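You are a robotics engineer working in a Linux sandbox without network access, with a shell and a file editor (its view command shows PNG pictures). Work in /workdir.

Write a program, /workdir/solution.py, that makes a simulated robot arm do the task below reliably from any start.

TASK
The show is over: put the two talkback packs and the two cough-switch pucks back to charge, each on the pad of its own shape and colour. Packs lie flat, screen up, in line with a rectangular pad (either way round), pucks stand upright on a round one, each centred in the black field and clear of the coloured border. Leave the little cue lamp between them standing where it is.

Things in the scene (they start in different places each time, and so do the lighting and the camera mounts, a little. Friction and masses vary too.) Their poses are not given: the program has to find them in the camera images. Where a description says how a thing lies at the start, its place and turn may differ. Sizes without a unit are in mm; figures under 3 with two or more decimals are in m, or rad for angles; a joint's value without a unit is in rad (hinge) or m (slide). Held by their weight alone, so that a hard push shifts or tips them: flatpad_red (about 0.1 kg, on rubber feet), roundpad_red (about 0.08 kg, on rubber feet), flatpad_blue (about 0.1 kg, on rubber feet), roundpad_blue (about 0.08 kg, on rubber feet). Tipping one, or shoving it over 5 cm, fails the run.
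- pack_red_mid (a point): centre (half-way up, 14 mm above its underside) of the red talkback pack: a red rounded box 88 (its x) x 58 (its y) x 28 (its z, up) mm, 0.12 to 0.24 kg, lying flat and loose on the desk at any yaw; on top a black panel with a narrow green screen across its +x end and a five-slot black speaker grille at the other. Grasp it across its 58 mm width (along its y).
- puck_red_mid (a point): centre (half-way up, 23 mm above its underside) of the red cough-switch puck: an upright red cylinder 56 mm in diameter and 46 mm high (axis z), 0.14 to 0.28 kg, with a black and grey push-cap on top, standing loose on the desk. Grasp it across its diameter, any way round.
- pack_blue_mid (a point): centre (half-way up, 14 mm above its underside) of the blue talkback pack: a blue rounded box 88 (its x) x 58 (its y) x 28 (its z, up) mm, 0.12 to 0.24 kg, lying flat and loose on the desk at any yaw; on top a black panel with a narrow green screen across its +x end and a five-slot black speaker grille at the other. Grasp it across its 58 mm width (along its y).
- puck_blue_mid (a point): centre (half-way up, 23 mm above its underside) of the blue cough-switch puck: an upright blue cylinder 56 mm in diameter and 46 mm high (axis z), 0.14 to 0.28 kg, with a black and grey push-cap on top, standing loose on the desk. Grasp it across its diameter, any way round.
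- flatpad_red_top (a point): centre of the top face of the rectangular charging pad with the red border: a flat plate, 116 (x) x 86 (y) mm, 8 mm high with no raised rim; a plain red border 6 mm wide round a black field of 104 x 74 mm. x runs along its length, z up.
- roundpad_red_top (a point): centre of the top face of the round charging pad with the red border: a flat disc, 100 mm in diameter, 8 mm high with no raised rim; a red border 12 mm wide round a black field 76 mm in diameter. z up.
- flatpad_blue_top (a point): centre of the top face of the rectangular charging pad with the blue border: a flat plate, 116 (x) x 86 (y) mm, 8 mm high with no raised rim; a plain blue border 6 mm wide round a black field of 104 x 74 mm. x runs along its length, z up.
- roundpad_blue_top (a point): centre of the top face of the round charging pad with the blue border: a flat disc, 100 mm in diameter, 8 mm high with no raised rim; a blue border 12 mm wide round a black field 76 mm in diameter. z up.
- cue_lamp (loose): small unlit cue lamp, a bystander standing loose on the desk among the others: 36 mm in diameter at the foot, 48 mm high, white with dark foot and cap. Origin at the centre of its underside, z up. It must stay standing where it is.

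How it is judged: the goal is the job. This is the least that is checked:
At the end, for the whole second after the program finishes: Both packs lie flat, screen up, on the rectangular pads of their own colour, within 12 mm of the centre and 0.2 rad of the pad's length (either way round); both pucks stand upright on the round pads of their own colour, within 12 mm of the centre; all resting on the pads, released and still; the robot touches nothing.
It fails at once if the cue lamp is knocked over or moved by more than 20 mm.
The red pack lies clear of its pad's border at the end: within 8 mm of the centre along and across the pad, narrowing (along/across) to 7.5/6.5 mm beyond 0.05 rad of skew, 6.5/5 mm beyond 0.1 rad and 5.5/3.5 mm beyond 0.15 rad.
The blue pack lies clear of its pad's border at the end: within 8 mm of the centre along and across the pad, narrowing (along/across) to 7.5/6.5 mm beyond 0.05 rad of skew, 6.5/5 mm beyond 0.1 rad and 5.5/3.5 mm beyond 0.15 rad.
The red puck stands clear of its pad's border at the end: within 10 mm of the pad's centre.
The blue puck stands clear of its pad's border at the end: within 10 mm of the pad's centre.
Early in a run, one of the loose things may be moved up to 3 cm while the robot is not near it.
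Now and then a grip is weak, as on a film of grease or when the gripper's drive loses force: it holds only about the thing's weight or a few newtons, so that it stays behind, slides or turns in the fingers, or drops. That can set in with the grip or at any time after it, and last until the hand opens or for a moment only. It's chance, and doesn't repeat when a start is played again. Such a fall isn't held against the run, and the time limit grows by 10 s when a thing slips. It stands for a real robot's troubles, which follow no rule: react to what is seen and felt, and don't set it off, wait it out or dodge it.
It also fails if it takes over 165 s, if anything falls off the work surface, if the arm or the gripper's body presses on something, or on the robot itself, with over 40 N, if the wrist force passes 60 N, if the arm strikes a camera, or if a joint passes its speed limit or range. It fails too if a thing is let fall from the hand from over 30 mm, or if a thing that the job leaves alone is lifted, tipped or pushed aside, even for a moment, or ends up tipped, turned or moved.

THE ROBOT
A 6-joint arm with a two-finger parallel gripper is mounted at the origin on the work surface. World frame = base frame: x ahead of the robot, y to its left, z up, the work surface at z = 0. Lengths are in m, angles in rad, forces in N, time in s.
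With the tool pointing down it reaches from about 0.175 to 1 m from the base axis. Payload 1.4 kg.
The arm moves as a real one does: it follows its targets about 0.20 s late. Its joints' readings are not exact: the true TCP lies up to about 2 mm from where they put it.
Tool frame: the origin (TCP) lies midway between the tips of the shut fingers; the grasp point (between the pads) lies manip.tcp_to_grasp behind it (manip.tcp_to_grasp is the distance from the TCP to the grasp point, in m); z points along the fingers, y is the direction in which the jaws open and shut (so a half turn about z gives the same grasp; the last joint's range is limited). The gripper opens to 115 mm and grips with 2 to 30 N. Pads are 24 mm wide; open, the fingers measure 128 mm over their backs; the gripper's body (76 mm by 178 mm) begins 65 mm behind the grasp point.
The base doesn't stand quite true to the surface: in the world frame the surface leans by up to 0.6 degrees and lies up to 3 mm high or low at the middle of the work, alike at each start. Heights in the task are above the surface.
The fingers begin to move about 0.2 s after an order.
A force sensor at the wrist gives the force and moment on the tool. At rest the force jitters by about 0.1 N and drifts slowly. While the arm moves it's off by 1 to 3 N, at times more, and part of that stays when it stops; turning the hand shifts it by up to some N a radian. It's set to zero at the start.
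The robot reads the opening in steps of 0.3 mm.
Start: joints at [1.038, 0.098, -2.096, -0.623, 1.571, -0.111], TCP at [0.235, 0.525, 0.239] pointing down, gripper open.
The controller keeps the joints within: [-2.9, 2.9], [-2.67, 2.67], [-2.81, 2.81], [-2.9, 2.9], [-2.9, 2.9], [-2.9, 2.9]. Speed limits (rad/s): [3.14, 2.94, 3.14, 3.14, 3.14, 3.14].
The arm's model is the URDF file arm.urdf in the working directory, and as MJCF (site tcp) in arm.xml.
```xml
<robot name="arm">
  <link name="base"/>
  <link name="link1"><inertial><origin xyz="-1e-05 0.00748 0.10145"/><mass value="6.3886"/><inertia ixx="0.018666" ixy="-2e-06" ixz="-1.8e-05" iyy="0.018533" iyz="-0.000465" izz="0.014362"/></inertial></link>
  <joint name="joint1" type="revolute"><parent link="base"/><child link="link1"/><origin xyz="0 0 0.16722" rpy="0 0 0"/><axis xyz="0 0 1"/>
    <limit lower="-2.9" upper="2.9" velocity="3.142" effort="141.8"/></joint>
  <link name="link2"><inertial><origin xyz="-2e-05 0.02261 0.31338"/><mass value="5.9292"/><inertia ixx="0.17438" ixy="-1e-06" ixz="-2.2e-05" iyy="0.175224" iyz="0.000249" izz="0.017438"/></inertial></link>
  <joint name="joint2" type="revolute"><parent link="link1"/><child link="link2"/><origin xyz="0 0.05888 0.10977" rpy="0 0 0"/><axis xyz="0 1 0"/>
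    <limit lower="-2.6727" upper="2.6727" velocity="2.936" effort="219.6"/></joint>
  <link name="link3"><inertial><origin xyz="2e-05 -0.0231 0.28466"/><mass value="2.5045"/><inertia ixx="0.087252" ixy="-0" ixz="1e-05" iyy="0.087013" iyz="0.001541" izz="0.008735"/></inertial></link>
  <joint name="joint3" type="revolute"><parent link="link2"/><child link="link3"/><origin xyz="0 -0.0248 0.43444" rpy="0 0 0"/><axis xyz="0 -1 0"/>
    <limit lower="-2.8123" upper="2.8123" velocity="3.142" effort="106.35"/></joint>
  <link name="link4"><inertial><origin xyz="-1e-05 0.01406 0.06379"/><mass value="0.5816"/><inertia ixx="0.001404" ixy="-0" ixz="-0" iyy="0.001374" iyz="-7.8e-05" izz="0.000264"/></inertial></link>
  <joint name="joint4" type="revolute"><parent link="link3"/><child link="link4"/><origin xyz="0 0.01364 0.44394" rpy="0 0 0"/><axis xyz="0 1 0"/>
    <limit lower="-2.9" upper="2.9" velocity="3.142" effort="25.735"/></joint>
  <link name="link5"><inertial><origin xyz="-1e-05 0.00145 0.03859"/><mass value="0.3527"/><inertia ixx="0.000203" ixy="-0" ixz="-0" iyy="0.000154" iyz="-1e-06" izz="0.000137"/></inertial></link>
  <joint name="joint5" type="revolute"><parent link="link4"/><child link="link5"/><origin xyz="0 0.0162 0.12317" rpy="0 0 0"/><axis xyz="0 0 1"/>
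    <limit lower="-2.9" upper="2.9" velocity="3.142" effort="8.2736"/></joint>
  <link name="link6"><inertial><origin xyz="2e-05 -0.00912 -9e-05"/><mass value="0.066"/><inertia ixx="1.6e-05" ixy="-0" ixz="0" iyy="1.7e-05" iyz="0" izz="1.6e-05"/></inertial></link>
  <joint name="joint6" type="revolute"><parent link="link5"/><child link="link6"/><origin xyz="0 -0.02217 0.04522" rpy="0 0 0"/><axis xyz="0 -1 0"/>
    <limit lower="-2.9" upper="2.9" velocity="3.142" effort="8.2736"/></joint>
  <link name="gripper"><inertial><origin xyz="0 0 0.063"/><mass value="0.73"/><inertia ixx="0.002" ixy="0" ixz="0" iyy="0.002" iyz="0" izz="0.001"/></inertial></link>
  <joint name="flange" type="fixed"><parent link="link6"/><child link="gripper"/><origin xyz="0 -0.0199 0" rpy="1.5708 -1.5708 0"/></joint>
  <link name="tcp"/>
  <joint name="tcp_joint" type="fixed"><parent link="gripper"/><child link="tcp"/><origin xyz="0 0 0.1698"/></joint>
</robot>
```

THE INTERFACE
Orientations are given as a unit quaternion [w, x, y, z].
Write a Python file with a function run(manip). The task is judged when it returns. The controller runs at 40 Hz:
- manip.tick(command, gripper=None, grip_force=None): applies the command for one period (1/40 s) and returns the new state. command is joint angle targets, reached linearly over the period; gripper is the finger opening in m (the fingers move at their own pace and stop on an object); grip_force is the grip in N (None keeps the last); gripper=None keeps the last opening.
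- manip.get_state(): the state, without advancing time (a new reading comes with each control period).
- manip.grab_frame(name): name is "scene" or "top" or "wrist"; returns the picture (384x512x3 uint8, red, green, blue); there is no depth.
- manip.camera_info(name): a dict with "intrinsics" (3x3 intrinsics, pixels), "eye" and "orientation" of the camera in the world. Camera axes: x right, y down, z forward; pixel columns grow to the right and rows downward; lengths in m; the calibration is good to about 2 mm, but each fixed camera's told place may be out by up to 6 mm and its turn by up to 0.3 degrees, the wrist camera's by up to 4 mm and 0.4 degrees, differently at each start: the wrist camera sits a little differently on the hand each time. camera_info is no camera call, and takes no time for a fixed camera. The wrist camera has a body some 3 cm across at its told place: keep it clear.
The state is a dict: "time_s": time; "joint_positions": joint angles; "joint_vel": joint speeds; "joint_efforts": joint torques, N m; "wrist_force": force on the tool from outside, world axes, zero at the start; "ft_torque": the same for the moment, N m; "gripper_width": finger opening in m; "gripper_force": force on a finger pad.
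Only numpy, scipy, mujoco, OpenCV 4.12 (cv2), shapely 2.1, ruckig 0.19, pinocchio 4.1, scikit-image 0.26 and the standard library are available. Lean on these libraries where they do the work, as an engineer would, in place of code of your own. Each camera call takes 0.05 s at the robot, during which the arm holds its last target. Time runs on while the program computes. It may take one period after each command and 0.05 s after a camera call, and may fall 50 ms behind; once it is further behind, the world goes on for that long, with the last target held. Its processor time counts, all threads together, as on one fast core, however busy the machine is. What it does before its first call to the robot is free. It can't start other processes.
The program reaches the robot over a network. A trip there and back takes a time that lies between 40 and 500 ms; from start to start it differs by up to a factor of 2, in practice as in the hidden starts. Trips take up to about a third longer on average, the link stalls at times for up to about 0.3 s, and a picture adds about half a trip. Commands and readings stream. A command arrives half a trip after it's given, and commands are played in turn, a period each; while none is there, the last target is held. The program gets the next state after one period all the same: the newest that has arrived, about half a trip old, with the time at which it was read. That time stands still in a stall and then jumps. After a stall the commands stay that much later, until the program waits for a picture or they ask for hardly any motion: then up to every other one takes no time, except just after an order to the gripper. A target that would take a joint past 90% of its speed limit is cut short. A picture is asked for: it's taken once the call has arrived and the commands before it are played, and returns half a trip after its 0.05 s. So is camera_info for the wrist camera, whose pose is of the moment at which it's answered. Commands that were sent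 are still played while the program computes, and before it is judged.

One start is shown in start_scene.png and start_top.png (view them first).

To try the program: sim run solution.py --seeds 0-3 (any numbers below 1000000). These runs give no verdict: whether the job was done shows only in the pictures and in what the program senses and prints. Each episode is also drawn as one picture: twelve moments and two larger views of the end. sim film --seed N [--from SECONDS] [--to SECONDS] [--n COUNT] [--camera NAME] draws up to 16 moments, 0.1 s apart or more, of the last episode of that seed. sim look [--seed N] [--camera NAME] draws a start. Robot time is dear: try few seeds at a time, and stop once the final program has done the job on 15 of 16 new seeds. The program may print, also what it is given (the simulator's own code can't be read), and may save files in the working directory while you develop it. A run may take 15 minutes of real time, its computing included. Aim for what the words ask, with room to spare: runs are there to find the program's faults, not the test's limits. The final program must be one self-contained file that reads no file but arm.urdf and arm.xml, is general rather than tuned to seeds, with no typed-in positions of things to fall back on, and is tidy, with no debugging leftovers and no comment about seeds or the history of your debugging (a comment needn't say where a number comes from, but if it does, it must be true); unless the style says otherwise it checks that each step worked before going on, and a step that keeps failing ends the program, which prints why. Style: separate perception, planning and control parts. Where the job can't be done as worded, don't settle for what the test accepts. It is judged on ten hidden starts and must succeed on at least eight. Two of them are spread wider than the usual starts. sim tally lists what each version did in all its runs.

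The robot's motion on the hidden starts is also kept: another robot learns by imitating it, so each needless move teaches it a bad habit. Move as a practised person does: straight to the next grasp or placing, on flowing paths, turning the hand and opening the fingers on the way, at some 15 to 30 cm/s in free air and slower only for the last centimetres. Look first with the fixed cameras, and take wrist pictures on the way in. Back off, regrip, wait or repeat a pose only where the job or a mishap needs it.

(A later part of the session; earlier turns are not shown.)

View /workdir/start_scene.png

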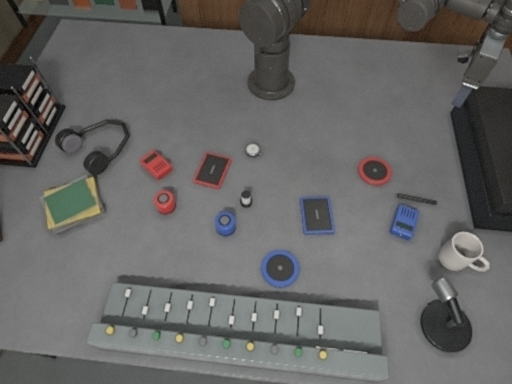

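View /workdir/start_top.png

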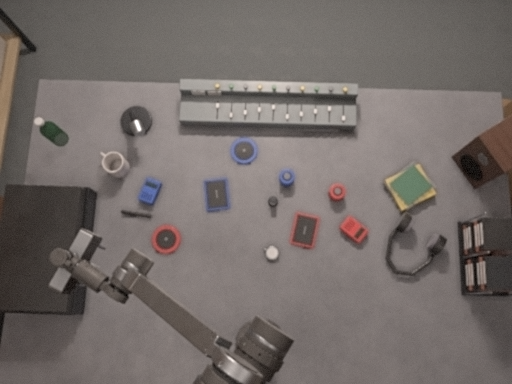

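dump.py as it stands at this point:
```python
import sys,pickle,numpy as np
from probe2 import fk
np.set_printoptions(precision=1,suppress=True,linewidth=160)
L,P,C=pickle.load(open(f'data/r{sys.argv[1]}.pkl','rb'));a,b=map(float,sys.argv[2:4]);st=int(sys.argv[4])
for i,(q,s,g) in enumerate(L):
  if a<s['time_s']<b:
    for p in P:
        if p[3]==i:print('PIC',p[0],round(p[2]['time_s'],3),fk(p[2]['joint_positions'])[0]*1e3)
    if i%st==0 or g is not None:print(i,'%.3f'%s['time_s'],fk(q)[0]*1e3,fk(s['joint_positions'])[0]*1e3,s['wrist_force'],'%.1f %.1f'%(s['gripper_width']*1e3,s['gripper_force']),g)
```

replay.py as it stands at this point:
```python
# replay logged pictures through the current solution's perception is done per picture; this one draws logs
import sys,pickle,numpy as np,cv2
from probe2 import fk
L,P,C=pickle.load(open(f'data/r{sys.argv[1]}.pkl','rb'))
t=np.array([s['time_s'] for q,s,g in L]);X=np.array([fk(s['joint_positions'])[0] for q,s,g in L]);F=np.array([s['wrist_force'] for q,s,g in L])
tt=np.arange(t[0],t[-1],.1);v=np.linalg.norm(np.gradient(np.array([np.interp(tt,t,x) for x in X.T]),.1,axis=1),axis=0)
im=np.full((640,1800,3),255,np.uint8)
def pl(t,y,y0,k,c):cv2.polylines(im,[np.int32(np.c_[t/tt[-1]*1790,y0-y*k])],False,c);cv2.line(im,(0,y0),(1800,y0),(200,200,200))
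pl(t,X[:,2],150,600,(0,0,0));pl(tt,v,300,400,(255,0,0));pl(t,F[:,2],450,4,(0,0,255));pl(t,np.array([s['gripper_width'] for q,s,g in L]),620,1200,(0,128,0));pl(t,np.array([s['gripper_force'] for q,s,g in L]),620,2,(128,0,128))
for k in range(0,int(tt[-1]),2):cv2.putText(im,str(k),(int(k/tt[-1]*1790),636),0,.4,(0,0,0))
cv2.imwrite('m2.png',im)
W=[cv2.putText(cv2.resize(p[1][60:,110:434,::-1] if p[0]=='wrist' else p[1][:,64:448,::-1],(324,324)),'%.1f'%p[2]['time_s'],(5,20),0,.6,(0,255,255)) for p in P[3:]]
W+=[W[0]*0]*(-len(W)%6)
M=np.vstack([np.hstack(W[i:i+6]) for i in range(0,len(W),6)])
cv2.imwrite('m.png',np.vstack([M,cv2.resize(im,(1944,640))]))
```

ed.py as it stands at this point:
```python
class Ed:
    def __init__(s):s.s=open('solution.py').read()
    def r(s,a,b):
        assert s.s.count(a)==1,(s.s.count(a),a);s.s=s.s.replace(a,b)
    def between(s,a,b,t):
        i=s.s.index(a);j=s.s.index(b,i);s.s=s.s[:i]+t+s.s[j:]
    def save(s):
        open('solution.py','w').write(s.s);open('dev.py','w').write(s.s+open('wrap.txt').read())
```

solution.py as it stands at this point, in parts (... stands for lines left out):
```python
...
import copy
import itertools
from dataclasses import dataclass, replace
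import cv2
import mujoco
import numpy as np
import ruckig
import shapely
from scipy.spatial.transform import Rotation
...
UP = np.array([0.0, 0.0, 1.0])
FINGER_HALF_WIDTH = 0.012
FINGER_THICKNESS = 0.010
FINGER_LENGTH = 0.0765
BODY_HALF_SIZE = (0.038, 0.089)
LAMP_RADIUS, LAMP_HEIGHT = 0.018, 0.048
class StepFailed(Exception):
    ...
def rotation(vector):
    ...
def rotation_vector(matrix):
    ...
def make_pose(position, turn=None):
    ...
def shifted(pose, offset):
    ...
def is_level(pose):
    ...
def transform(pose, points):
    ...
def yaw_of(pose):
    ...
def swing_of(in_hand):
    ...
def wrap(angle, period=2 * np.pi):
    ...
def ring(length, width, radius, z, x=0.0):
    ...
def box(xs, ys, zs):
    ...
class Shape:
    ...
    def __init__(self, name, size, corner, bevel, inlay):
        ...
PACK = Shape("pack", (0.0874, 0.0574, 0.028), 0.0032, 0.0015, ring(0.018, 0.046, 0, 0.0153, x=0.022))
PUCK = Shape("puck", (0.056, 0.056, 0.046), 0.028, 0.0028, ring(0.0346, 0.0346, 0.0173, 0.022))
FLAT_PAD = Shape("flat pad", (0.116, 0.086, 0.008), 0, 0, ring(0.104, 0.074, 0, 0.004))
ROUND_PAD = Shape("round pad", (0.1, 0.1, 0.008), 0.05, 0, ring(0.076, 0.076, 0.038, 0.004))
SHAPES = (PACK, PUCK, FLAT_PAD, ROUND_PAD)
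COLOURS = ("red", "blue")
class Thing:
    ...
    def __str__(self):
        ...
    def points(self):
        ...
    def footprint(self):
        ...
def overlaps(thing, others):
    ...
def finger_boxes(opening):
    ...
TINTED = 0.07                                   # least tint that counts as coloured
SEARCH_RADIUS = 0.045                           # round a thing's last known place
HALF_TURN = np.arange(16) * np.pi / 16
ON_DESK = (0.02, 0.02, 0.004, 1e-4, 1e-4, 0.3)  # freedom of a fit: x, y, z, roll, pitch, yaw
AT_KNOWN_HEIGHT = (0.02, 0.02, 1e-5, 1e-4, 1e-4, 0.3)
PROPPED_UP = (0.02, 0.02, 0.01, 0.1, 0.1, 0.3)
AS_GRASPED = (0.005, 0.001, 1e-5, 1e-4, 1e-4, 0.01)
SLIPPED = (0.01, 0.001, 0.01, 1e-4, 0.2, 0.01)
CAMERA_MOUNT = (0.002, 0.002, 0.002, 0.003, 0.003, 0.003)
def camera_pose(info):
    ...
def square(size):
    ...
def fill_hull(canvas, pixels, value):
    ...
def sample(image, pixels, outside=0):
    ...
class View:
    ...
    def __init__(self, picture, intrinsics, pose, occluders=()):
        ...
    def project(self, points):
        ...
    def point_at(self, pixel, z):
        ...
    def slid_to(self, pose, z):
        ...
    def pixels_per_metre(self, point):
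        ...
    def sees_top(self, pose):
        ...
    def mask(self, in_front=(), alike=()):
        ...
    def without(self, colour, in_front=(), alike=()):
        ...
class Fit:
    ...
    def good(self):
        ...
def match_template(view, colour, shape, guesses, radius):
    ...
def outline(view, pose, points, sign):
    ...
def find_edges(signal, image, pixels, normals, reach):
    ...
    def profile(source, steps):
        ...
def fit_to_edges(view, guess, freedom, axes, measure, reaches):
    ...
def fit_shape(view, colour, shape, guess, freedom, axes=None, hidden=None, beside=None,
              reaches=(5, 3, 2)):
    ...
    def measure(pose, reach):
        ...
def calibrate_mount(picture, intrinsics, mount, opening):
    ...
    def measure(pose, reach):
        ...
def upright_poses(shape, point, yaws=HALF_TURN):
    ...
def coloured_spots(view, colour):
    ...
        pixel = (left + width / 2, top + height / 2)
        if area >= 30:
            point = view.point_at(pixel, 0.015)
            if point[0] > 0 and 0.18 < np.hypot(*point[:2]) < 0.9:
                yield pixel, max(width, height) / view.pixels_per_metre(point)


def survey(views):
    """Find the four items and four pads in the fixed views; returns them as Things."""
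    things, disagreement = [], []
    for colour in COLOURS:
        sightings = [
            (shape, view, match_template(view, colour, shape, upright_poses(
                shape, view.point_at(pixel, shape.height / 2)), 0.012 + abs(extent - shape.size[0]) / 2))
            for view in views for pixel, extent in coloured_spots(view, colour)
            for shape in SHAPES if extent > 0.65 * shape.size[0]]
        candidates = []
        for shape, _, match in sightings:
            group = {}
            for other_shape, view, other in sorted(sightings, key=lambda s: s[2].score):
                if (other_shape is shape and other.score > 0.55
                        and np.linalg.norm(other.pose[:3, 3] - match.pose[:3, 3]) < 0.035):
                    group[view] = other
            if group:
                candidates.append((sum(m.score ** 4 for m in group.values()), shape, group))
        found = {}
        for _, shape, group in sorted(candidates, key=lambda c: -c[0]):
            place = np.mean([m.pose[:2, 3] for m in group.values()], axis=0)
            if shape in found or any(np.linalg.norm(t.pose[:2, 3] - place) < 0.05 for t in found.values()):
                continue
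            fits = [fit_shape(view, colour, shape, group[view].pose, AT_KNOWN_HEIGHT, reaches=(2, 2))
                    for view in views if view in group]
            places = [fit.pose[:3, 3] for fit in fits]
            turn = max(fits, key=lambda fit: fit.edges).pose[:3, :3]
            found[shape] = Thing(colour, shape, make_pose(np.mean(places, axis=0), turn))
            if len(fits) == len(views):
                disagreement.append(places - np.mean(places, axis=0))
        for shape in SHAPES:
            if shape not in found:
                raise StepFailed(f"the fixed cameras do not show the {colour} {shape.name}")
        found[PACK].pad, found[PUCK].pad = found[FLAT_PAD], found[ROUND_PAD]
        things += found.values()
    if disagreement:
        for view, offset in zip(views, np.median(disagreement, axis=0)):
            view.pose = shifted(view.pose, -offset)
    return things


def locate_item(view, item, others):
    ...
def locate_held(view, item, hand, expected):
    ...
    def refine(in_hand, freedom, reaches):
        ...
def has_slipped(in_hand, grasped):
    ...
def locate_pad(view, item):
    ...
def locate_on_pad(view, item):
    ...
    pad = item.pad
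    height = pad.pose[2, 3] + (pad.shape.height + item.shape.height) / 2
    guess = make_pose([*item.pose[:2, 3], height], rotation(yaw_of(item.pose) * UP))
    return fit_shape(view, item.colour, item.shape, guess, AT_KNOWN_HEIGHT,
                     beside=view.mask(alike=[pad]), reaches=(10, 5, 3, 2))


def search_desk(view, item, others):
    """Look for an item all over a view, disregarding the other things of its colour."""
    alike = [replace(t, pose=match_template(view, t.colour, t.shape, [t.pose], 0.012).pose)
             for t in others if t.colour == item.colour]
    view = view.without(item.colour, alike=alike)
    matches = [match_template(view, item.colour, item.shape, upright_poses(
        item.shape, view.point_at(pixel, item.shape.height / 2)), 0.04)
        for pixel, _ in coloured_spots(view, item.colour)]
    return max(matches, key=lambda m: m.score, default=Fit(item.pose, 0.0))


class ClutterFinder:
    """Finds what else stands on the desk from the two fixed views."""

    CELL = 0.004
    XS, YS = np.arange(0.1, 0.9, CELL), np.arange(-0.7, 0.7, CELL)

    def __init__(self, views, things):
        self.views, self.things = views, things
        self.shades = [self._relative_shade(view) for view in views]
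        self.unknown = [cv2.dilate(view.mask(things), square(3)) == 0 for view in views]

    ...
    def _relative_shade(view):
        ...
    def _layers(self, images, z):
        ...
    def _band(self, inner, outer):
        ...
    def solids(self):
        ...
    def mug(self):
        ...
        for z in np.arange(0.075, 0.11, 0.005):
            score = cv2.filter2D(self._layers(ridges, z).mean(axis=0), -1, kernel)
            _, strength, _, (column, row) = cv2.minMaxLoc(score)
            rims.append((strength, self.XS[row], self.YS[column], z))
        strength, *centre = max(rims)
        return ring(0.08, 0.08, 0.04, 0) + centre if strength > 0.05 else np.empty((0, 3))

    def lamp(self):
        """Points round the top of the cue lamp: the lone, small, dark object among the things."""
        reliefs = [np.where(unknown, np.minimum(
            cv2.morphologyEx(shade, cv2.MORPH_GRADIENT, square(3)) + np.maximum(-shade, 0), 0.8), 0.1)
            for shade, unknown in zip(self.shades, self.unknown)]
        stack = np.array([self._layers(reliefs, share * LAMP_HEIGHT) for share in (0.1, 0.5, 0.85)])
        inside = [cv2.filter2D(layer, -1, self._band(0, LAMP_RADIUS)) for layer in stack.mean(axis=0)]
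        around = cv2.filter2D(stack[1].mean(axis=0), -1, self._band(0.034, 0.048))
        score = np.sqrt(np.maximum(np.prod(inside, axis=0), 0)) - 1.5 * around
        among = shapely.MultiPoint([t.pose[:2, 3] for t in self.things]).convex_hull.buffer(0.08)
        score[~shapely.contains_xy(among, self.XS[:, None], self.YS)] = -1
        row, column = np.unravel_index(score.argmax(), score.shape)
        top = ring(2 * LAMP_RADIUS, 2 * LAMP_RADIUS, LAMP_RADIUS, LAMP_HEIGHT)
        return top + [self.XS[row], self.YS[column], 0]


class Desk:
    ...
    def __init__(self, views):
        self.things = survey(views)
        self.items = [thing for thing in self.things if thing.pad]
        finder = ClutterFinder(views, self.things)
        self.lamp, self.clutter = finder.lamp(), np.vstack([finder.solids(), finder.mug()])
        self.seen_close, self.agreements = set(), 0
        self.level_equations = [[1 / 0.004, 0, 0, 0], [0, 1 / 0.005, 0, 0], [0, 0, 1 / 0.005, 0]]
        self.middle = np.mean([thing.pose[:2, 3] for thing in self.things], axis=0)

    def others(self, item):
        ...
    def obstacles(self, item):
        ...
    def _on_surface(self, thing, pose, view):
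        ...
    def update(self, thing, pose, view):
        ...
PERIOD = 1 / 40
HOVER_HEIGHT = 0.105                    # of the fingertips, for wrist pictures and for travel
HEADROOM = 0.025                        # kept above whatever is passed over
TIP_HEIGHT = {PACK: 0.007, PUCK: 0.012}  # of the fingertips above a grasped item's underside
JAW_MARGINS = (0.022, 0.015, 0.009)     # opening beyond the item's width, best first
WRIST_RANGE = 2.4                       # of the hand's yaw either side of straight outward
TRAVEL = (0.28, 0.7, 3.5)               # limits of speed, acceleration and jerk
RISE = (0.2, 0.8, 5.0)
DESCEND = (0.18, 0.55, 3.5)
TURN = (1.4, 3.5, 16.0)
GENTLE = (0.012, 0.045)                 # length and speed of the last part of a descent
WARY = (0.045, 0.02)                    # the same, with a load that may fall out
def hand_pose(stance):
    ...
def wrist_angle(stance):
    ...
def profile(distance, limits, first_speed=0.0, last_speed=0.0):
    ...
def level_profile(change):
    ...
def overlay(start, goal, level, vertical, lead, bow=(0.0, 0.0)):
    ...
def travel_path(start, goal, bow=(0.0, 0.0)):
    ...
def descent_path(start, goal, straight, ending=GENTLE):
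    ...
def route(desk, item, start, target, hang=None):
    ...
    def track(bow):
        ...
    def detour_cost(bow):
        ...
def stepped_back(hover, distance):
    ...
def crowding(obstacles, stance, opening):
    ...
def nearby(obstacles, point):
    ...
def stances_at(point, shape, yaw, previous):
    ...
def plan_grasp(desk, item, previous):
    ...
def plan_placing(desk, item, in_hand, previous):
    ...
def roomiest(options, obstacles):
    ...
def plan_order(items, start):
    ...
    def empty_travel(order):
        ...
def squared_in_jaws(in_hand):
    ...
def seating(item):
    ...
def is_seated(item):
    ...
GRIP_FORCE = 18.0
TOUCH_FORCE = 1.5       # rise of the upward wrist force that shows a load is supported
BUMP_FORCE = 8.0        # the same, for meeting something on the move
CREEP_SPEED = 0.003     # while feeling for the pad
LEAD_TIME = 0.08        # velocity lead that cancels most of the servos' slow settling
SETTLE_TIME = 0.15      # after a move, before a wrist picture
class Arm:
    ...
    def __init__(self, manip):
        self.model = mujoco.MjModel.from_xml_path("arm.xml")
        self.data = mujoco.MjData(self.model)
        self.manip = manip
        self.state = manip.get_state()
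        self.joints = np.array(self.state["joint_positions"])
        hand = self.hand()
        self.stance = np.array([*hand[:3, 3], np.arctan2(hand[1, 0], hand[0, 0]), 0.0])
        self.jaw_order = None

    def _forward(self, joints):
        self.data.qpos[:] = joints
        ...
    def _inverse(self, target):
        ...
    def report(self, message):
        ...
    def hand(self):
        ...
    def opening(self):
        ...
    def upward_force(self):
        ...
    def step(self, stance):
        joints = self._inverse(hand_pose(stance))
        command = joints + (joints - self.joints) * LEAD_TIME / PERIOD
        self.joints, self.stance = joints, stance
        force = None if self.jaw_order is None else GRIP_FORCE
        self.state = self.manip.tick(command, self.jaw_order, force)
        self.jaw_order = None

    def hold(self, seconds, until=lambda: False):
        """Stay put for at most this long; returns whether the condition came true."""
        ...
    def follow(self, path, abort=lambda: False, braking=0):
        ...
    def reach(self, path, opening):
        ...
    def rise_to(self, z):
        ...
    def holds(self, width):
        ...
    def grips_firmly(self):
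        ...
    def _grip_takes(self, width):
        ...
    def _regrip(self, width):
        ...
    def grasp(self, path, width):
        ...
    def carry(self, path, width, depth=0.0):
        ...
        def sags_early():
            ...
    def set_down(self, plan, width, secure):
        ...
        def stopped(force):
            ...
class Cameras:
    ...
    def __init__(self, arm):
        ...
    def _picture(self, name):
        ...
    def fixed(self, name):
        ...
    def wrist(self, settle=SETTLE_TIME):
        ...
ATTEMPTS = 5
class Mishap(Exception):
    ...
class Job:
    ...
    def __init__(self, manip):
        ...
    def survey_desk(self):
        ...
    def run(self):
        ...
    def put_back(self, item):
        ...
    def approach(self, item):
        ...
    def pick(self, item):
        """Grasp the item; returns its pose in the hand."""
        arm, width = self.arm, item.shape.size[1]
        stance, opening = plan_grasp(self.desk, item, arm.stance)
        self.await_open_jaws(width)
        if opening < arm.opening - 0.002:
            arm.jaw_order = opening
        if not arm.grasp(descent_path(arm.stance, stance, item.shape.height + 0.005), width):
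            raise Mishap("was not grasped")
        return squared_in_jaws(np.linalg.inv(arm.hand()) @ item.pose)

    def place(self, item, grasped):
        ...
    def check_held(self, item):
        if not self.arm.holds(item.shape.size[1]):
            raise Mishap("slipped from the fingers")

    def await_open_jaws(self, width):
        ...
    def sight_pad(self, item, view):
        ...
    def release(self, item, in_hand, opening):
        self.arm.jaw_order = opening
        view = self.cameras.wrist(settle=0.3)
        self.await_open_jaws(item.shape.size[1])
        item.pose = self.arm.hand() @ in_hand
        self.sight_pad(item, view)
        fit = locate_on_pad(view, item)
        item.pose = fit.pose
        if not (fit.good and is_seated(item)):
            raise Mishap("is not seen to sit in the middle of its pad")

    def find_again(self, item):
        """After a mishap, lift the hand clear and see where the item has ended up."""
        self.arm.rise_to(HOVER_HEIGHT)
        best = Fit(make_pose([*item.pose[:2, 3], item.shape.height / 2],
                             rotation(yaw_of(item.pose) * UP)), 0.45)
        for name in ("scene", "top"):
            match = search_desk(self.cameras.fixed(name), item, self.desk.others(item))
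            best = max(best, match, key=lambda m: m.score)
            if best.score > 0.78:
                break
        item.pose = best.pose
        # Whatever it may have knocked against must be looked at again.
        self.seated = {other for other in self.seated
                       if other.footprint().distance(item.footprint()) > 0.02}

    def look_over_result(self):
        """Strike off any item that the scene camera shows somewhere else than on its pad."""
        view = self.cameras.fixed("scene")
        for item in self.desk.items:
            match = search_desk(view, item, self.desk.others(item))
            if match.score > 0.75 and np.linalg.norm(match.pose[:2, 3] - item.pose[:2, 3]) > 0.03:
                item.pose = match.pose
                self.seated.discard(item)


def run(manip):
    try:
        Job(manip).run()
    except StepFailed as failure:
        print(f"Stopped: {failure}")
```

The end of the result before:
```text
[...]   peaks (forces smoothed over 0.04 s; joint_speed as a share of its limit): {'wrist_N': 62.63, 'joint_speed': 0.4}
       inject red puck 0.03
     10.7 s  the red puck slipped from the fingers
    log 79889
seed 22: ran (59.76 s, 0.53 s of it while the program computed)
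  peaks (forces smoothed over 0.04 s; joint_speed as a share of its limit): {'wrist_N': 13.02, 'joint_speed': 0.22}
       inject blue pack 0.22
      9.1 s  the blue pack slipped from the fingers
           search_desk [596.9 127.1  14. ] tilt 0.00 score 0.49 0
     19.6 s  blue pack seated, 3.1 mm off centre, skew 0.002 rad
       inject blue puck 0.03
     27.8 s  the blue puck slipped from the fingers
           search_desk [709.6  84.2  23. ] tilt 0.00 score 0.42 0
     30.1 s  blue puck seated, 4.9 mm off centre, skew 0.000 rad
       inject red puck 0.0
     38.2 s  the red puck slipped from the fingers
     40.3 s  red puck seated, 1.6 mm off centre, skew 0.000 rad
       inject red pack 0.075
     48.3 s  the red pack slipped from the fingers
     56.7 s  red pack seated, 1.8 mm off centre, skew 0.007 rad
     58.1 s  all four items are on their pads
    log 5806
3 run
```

```bash
cd /workdir; python dump.py 79889 12.2 14 3; python replay.py 79889; cp m.png a.png; python replay.py 86161; cp m.png b.png;python replay.py 5806; python -c "
import cv2,numpy as np
cv2.imwrite('m.png',np.vstack([cv2.imread(f)[:-640] for f in('a.png','b.png','m.png')]))"; sim film --seed 21 --from 10 --to 13.8 --n 12 --camera wrist
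```

View /workdir/m.png

```text
345 12.275 [ 524.7 -478.9  105. ] [ 592.1 -391.1  103.8] [-0.3  0.1 -0. ] 0.6 0.0 None
348 12.342 [ 513.6 -493.4  105. ] [ 584.3 -401.2  103.7] [ 0.6  0.4 -0.2] 0.6 0.0 None
351 12.417 [ 502.6 -507.9  105. ] [ 574.3 -414.4  103.9] [ 0.8 -0.4  0.5] 0.6 0.0 None
354 12.500 [ 491.5 -522.5  105. ] [ 562.3 -430.2  103.9] [-0.4 -1.1  0.1] 0.6 0.0 None
357 12.575 [ 480.4 -537.   105. ] [ 551.1 -444.5  103.9] [ 0.7 -0.1  0.2] 0.6 0.0 None
360 12.642 [ 469.3 -551.5  105. ] [ 541.1 -457.4  104.3] [-0.4 -0.8 -0.7] 0.6 0.0 None
363 12.725 [ 458.3 -566.   105. ] [ 529.  -473.6  105. ] [ 0.7 -0.7  0.3] 0.6 0.0 None
364 12.750 [ 454.6 -570.8  105. ] [ 525.3 -478.5  105.1] [ 0.4 -0.1  0.1] 0.6 0.0 0.078
366 12.800 [ 447.2 -580.5  105. ] [ 518.  -488.2  105.2] [ 0.3  0.3 -0.2] 0.6 0.0 None
369 12.875 [ 436.1 -595.   105. ] [ 506.9 -502.7  105.2] [ 0.7 -1.4  0.2] 0.6 0.0 None
372 12.950 [ 425.  -609.5  105. ] [ 495.8 -517.2  105.1] [-0.5 -0.3  1. ] 0.6 0.0 None
375 13.017 [ 414.  -624.1  105. ] [ 486.  -530.1  105.1] [ 0.5 -1.6  0. ] 0.6 0.0 None
378 13.092 [ 402.9 -638.6  105. ] [ 474.9 -544.6  105.1] [-0.1 -0.2 -0.1] 0.6 0.0 None
381 13.175 [ 391.8 -653.1  105. ] [ 462.6 -560.7  105.1] [-0.  -0.7  0.2] 0.6 0.0 None
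384 13.242 [ 380.8 -667.6  105. ] [ 452.8 -573.6  105.1] [-0.7 -1.2  0.2] 2.3 0.0 None
387 13.308 [ 369.7 -682.1  105. ] [ 443.  -586.4  105.1] [ 0.  -1.6 -0.2] 10.2 0.0 None
390 13.392 [ 358.7 -696.5  105. ] [ 430.6 -602.6  105.1] [ 0.  -0.2  0.5] 22.7 0.0 None
393 13.467 [ 348.9 -709.4  105. ] [ 419.6 -617.1  105. ] [-0.5 -1.2 -0.1] 34.6 0.0 None
396 13.525 [ 341.  -719.9  105. ] [ 411.  -628.3  105.1] [-0.5 -1.4 -0.6] 43.9 0.0 None
399 13.625 [ 335.5 -727.2  105. ] [ 396.2 -647.7  105. ] [-1.5 -1.6  0.3] 59.7 0.0 None
picture: /workdir/pics/part_0_21.png
```

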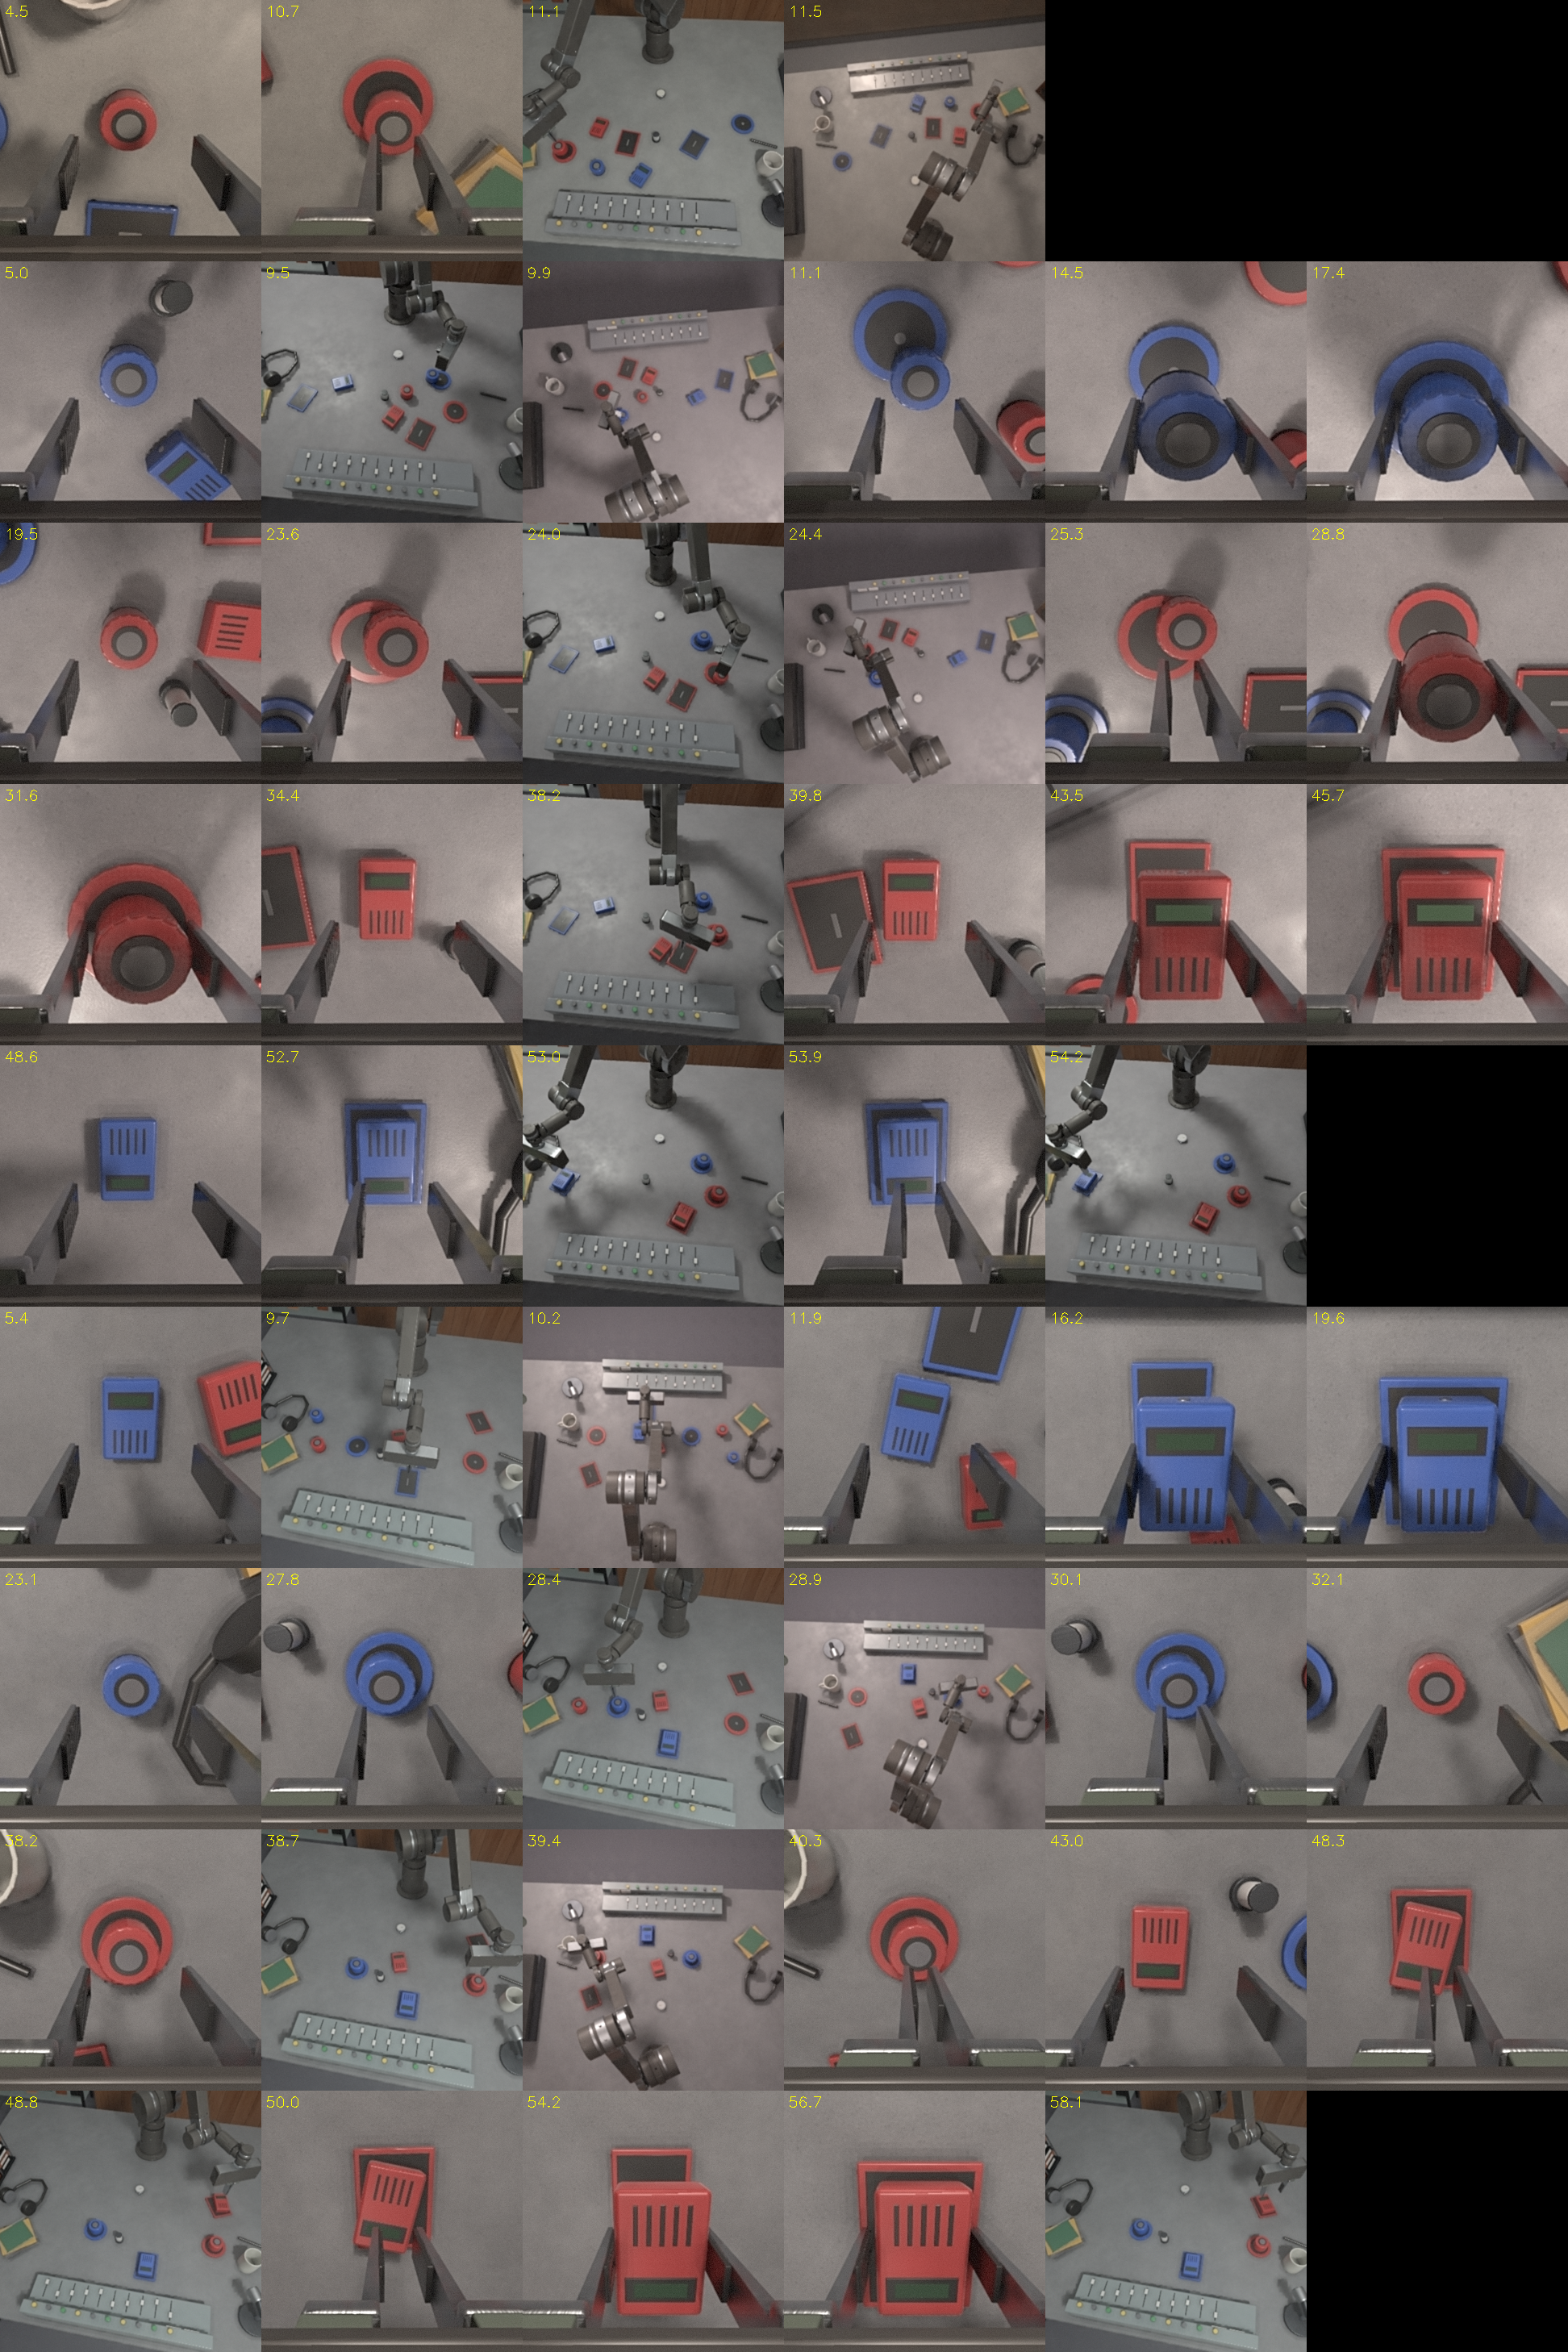

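```bash
cd /workdir; python - <<'E'
from ed import Ed
e=Ed()
e.between("def search_desk","class ClutterFinder",'''def search_desk(view, item, others, area):
    """Look for an item within an area of the desk, disregarding the other things of its colour."""
    alike = [replace(t, pose=match_template(view, t.colour, t.shape, [t.pose], 0.015).pose)
             for t in others if t.colour == item.colour]
    view = view.without(item.colour, alike=alike)
    spots = [view.point_at(pixel, item.shape.height / 2) for pixel, _ in coloured_spots(view, item.colour)]
    matches = [match_template(view, item.colour, item.shape, upright_poses(item.shape, spot), 0.04)
               for spot in spots if shapely.contains_xy(area, *spot[:2])]
    return max(matches, key=lambda m: m.score, default=Fit(item.pose, 0.0))


def is_bare(view, pad):
    """Whether the pad is in plain sight with nothing of its colour on the middle of its field."""
    match = match_template(view, pad.colour, pad.shape, [pad.pose], 0.02)
    middle = view.project(transform(match.pose, pad.shape.inlay * [0.4, 0.4, 1]))
    return match.score > 0.65 and np.median(sample(view.tint[pad.colour], middle[None])) < TINTED


''')
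e.r("""        among = shapely.MultiPoint([t.pose[:2, 3] for t in self.things]).convex_hull.buffer(0.08)
        score[~shapely.contains_xy(among,""","        score[~shapely.contains_xy(area,")
e.r("def lamp(self):","def lamp(self, area):")
e.r("dark object among the things.","dark object in the area.")
e.r("self.views, self.things = views, things","self.views = views")
e.r("""        finder = ClutterFinder(views, self.things)
        self.lamp, self.clutter = finder.lamp(), np.vstack([finder.solids(), finder.mug()])
""","""        self.area = shapely.multipoints([t.pose[:2, 3] for t in self.things]).convex_hull.buffer(0.09)
        finder = ClutterFinder(views, self.things)
        self.lamp = finder.lamp(self.area)
        self.clutter = np.vstack([finder.solids(), finder.mug()])
""")
e.r("""self.jaw_order, force)
        self.jaw_order = None
""","""self.jaw_order, force)
        self.jaw_order = None
        if self.state["gripper_force"] > 1.0:
            self.last_gripped_at = self.hand()[:2, 3]
""")
e.r("0.0])\n        self.jaw_order = None\n","0.0])\n        self.jaw_order = None\n        self.last_gripped_at = hand[:2, 3]\n")
e.r("""            raise Mishap("was not grasped")""","""            arm.jaw_order = opening
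            self.await_open_jaws(width)
            raise Mishap("was not grasped")""")
e.r("""            raise Mishap("slipped from the fingers")""","""            item.pose = make_pose([*self.arm.last_gripped_at, 0], item.pose[:3, :3])
            raise Mishap("slipped from the fingers")""")
e.between("    def find_again","def run(manip)",'''    def find_again(self, item):
        """After a mishap, lift the hand clear and see where the item has ended up."""
        arm, place = self.arm, item.pose[:2, 3]
        arm.rise_to(HOVER_HEIGHT)
        arm.jaw_order = item.shape.size[1] + JAW_MARGINS[0]
        arm.hold(PERIOD)
        area = self.desk.area.intersection(shapely.points(place).buffer(0.2))
        best = Fit(make_pose([*place, item.shape.height / 2], rotation(yaw_of(item.pose) * UP)), 0.5)
        for name in ("scene", "wrist", "top"):
            view = self.cameras.wrist(settle=0) if name == "wrist" else self.cameras.fixed(name)
            best = max(best, search_desk(view, item, self.desk.others(item), area), key=lambda m: m.score)
            if best.score > 0.72:
                break
        item.pose = best.pose
        # Whatever it may have knocked against must be looked at again.
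        swept = item.footprint().union(shapely.points(place).buffer(0.03)).convex_hull
        self.seated = {other for other in self.seated if other.footprint().distance(swept) > 0.02}

    def look_over_result(self):
        """Strike off any item whose pad the scene camera shows to be empty."""
        view = self.cameras.fixed("scene")
        self.seated = {item for item in self.seated if not is_bare(view, item.pad)}


''')
e.save()
E
cat > t13.py <<'E'
from solution import *
import pickle,glob
for f in sorted(glob.glob('data/r*.pkl')):
    L,P,C=pickle.load(open(f,'rb'));mk=lambda p:View(p[1],C[p[0]]['intrinsics'],camera_pose(C[p[0]]))
    V=[mk(p) for p in P[1:3]];D=Desk(V);o=[]
    for v in V:
        fs=[(round(match_template(v,c,s,upright_poses(s,v.point_at(px,s.height/2)),.03).score,2),s.name,*v.point_at(px,0)[:2].round(2).tolist()) for c in COLOURS for px,ex in coloured_spots(v,c) if not shapely.contains_xy(D.area,*v.point_at(px,.015)[:2]) for s in SHAPES if ex>.65*s.size[0]]
        o+=[max(fs,default=0),min((round(match_template(v,t.colour,t.shape,[t.pose],.02).score,2),t.shape.name) for t in D.things)]
    print(f,*o,'bare start',sum(is_bare(mk(P[2]),i.pad) for i in D.items),'end',sum(is_bare(mk(P[-1]),i.pad) for i in D.items),'lamp in %.3f'%D.area.exterior.distance(shapely.points(D.lamp[:,:2].mean(0))))
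E
python t13.py
```

```text
data/r29131.pkl (0.65, 'puck', 0.33, -0.73) (0.8, 'flat pad') (0.66, 'puck', 0.12, -0.86) (0.82, 'flat pad') bare start 4 end 0 lamp in 0.181
data/r30721.pkl (0.75, 'pack', 0.33, -0.76) (0.78, 'flat pad') (0.68, 'puck', 0.3, -0.84) (0.81, 'pack') bare start 4 end 0 lamp in 0.208
data/r32289.pkl (0.63, 'pack', 0.21, -0.76) (0.71, 'flat pad') 0 (0.8, 'flat pad') bare start 4 end 0 lamp in 0.175
data/r32898.pkl (0.73, 'pack', 0.33, -0.8) (0.76, 'flat pad') (0.55, 'pack', 0.42, -0.78) (0.79, 'pack') bare start 4 end 0 lamp in 0.175
data/r35936.pkl (0.68, 'puck', 0.32, -0.73) (0.74, 'flat pad') (0.67, 'puck', 0.12, -0.86) (0.83, 'flat pad') bare start 4 end 0 lamp in 0.161
data/r5319.pkl (0.47, 'puck', 0.33, -0.81) (0.76, 'flat pad') (0.56, 'pack', 0.12, -0.85) (0.81, 'flat pad') bare start 4 end 0 lamp in 0.153
data/r57563.pkl (0.55, 'pack', 0.34, -0.83) (0.77, 'flat pad') (0.64, 'puck', 0.17, -0.86) (0.78, 'pack') bare start 4 end 0 lamp in 0.196
data/r5806.pkl (0.74, 'pack', 0.33, -0.75) (0.8, 'flat pad') (0.64, 'puck', 0.12, -0.86) (0.83, 'flat pad') bare start 4 end 0 lamp in 0.162
data/r61097.pkl (0.68, 'puck', 0.32, -0.73) (0.77, 'flat pad') (0.45, 'pack', 0.31, -0.81) (0.85, 'flat pad') bare start 4 end 0 lamp in 0.222
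data/r62074.pkl (0.7, 'puck', 0.33, -0.76) (0.78, 'flat pad') (0.6, 'puck', 0.12, -0.85) (0.85, 'flat pad') bare start 4 end 0 lamp in 0.233
data/r65998.pkl (0.71, 'puck', 0.33, -0.73) (0.75, 'flat pad') (0.67, 'puck', 0.3, -0.84) (0.84, 'flat pad') bare start 4 end 0 lamp in 0.242
data/r7015.pkl (0.73, 'pack', 0.33, -0.79) (0.76, 'flat pad') (0.5, 'puck', 0.42, -0.79) (0.8, 'pack') bare start 4 end 0 lamp in 0.159
data/r72828.pkl (0.7, 'puck', 0.31, -0.73) (0.73, 'flat pad') (0.61, 'pack', 0.4, -0.79) (0.82, 'pack') bare start 4 end 0 lamp in 0.215
data/r76667.pkl (0.74, 'pack', 0.33, -0.79) (0.77, 'flat pad') (0.69, 'puck', 0.13, -0.85) (0.82, 'flat pad') bare start 4 end 0 lamp in 0.148
data/r79889.pkl (0.71, 'pack', 0.33, -0.78) (0.75, 'flat pad') (0.58, 'pack', 0.41, -0.77) (0.81, 'flat pad') bare start 4 end 3 lamp in 0.147
data/r81363.pkl (0.54, 'pack', 0.33, -0.81) (0.77, 'flat pad') (0.49, 'pack', 0.41, -0.8) (0.83, 'pack') bare start 4 end 0 lamp in 0.197
data/r86161.pkl 0 (0.78, 'flat pad') (0.6, 'pack', 0.41, -0.79) (0.82, 'flat pad') bare start 4 end 0 lamp in 0.177
```

```bash
cd /workdir; python - <<'E'
from ed import Ed
e=Ed()
e.r("def survey(",'''def brightness_around(view, pixel, extent):
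    """Brightness just outside a patch: near 1 on the open desk, far less within dark furniture."""
    across = extent + 0.04
    circle = view.project(view.point_at(pixel, 0.0) + ring(across, across, across / 2, 0.0))
    return np.median(sample(view.image, circle[None]))


def survey(''')
e.save()
from solution import *
import pickle,glob
T=[];F=[]
for f in sorted(glob.glob('data/r*.pkl')):
    L,P,C=pickle.load(open(f,'rb'));mk=lambda p:View(p[1],C[p[0]]['intrinsics'],camera_pose(C[p[0]]))
    V=[mk(p) for p in P[1:3]];D=Desk(V)
    for v in V:
        for c in COLOURS:
            for px,ex in coloured_spots(v,c):
                (T if shapely.contains_xy(D.area,*v.point_at(px,.015)[:2]) else F).append(brightness_around(v,px,ex))
print(np.sort(T)[:8],np.sort(F)[-12:],len(F))
E
```

```text
[0.82295257 0.89117265 0.9012251  0.90599644 0.91602576 0.93084323
 0.9484507  0.95397764] [0.87403363 0.88877225 0.89815146 0.90122736 0.9052956  0.91123766
 0.9296537  0.9406296  0.9453896  1.021695   1.0461679  1.3345122 ] 129
```

```bash
cd /workdir; python - <<'E'
from ed import Ed
e=Ed()
e.r("np.median(sample(view.image, circle[None]))","np.quantile(sample(view.image, circle[None]), 0.35)")
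e.save()
from solution import *
import pickle,glob
T=[];F=[]
for f in sorted(glob.glob('data/r*.pkl')):
    L,P,C=pickle.load(open(f,'rb'));mk=lambda p:View(p[1],C[p[0]]['intrinsics'],camera_pose(C[p[0]]))
    V=[mk(p) for p in P[1:3]];D=Desk(V)
    for v in V:
        for c in COLOURS:
            for px,ex in coloured_spots(v,c):
                if max(match_template(v,c,s,upright_poses(s,v.point_at(px,s.height/2)),.03).score for s in SHAPES)>.6:
                  (T if shapely.contains_xy(D.area,*v.point_at(px,.015)[:2]) else F).append(brightness_around(v,px,ex))
print(np.sort(T)[:8].round(2),np.sort(F).round(2))
E
```

```text
[0.72 0.78 0.86 0.87 0.89 0.89 0.9  0.91] [0.2  0.21 0.21 0.23 0.23 0.29 0.3  0.33 0.33 0.34 0.34 0.37 0.38 0.38
 0.38 0.39 0.4  0.43 0.44 0.45 0.46 0.47 0.48 0.5  0.51 0.52 0.52 0.53
 0.55 0.55 0.55 0.57 0.57 0.57 0.58 0.59 0.59 0.61 0.62 0.64 0.64 0.65
 0.72 0.74 0.74 0.76 0.8  0.84 0.87]
```

```bash
cd /workdir; python - <<'E'
from ed import Ed
e=Ed()
e.between("def survey(","        found = {}",'''def sightings(view, colour):
    """Every fair match of a shape to a patch of the colour on the open desk, as (shape, match)."""
    for pixel, extent in coloured_spots(view, colour):
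        if brightness_around(view, pixel, extent) < 0.6:
            continue
        for shape in SHAPES:
            if extent > 0.65 * shape.size[0]:
                guesses = upright_poses(shape, view.point_at(pixel, shape.height / 2))
                radius = 0.012 + abs(extent - shape.size[0]) / 2
                match = match_template(view, colour, shape, guesses, radius)
                if match.score > 0.55:
                    yield shape, match


def candidates(views, colour):
    """Sightings grouped across the views as (shape, {view: match}), the most convincing first."""
    seen = sorted(((view, shape, match) for view in views for shape, match in sightings(view, colour)),
                  key=lambda sighting: sighting[2].score)
    groups = [(shape, {view: other for view, kind, other in seen if kind is shape
                       and np.linalg.norm(other.pose[:3, 3] - match.pose[:3, 3]) < 0.035})
              for _, shape, match in seen]
    return sorted(groups, key=lambda group: -sum(match.score ** 4 for match in group[1].values()))


def survey(views):
    """Find the four items and four pads in the fixed views, and bring the views into register."""
    things, disagreement = [], []
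    for colour in COLOURS:
''')
e.r("for _, shape, group in sorted(candidates, key=lambda c: -c[0]):","for shape, group in candidates(views, colour):")
e.save()
s=open('inject.txt').read()
s=s.replace("n=[0]\n","n=[0];w=[0]\n").replace("            if n[0]==0 and","            w[0]+=1\n            if n[0]==0 and")
s+='''
_gr=Arm.grasp;_c=[0]
def _g(self,path,width):
    _c[0]+=1;m=self.manip;k=[0]
    def tick(q,gr=None,f=None):
        if gr==0. and k[0]==0 or k[0]:k[0]+=1
        if k[0]==WHEN[_c[0]]:gr,f=0.,2.
        return _M.tick(m,q,gr,f)
    WHEN={1:16,3:19,4:3}
    if _c[0] in WHEN:m.tick=tick
    try:return _gr(self,path,width)
    finally:m.__dict__.pop('tick',None)
Arm.grasp=_g
'''
open('inject.txt','w').write(s)
E
python t13.py | awk '{print $(NF-6),$(NF-5),$(NF-3),$NF}' | tr '\n' ';'; cat dev.py inject.txt > drop_test.py; for s in 21 23 24; do sim run drop_test.py --seeds $s | grep -v -e printed; done
```

```text
start 4 0 0.181;start 4 0 0.208;start 4 0 0.175;start 4 0 0.175;start 4 0 0.161;start 4 0 0.153;start 4 0 0.196;start 4 0 0.162;start 4 0 0.222;start 4 0 0.233;start 4 0 0.242;start 4 0 0.159;start 4 0 0.215;start 4 0 0.148;start 4 3 0.147;start 4 0 0.197;start 4 0 0.177;seed 21: ran (66.21 s, 0.39 s of it while the program computed)
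  peaks (forces smoothed over 0.04 s; joint_speed as a share of its limit): {'wrist_N': 11.06, 'joint_speed': 0.45}
      7.2 s  the grip is weak; gripping afresh
       inject red puck 0.03
     12.7 s  the red puck slipped from the fingers
     14.4 s  red puck seated, 4.7 mm off centre, skew 0.000 rad
       inject red pack 0.22
     19.9 s  the red pack slipped from the fingers
     24.4 s  the grip is weak; gripping afresh
     30.3 s  red pack seated, 2.8 mm off centre, skew 0.011 rad
     35.4 s  the grip is weak; gripping afresh
       inject blue pack 0.075
     39.0 s  the blue pack slipped from the fingers
     46.9 s  blue pack seated, 2.2 mm off centre, skew 0.006 rad
       inject blue puck 0.0
     55.9 s  the blue puck slipped from the fingers
     63.4 s  blue puck seated, 0.6 mm off centre, skew 0.000 rad
     64.7 s  all four items are on their pads
    log 79889
seed 21 drawn, picture: /workdir/pics/film_33_21.png
1 run
seed 23: ran (56.85 s, 0.61 s of it while the program computed)
  peaks (forces smoothed over 0.04 s; joint_speed as a share of its limit): {'wrist_N': 8.96, 'joint_speed': 0.44}
           locate_item [444.7 295.    8.2] tilt 0.06 score 0.99 197
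      7.3 s  the grip is weak; gripping afresh
       inject red pack 0.0
     11.6 s  the red pack slipped from the fingers
           locate_item [582.4 360.7  15.8] tilt 0.00 score 0.85 147
     13.4 s  red pack seated, 2.8 mm off centre, skew 0.003 rad
       inject blue pack 0.075
     19.9 s  the blue pack slipped from the fingers
           search_desk [533.5 106.6  14. ] tilt 0.00 score 0.52 0
           search_desk [531.9  93.    0. ] tilt 0.00 score 0.00 0
     25.8 s  the grip is weak; gripping afresh
     32.3 s  blue pack seated, 2.4 mm off centre, skew 0.004 rad
     37.6 s  the grip is weak; gripping afresh
       inject blue puck 0.03
     41.2 s  the blue puck slipped from the fingers
     42.8 s  blue puck seated, 0.8 mm off centre, skew 0.000 rad
       inject red puck 0.22
     48.7 s  the red puck slipped from the fingers
           locate_item [ 493.4 -356.3    3.7] tilt 0.10 score 0.31 56
     51.1 s  the red puck is not seen the right way up where it was expected
           locate_item [ 493.4 -356.4    4.3] tilt 0.11 score 0.31 56
     52.3 s  the red puck is not seen the right way up where it was expected
           locate_item [ 493.4 -356.4    4.1] tilt 0.11 score 0.32 57
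     53.6 s  the red puck is not seen the right way up where it was expected
           locate_item [ 493.4 -356.3    4.7] tilt 0.11 score 0.31 56
     54.9 s  the red puck is not seen the right way up where it was expected
    Stopped: after 5 attempts, the red puck is not seen the right way up where it was expected
    log 90271
seed 23 drawn, picture: /workdir/pics/film_34_23.png
1 run
seed 24: ran (10.28 s, 0.29 s of it while the program computed)
  peaks (forces smoothed over 0.04 s; joint_speed as a share of its limit): {'wrist_N': 6.07, 'joint_speed': 0.5}
       inject blue pack 0.22
      6.0 s  the grip is weak; gripping afresh
    Stopped: the arm cannot follow its path at [0.319 0.067 0.105]
    log 81816
seed 24 drawn, picture: /workdir/pics/film_35_24.png
1 run
```

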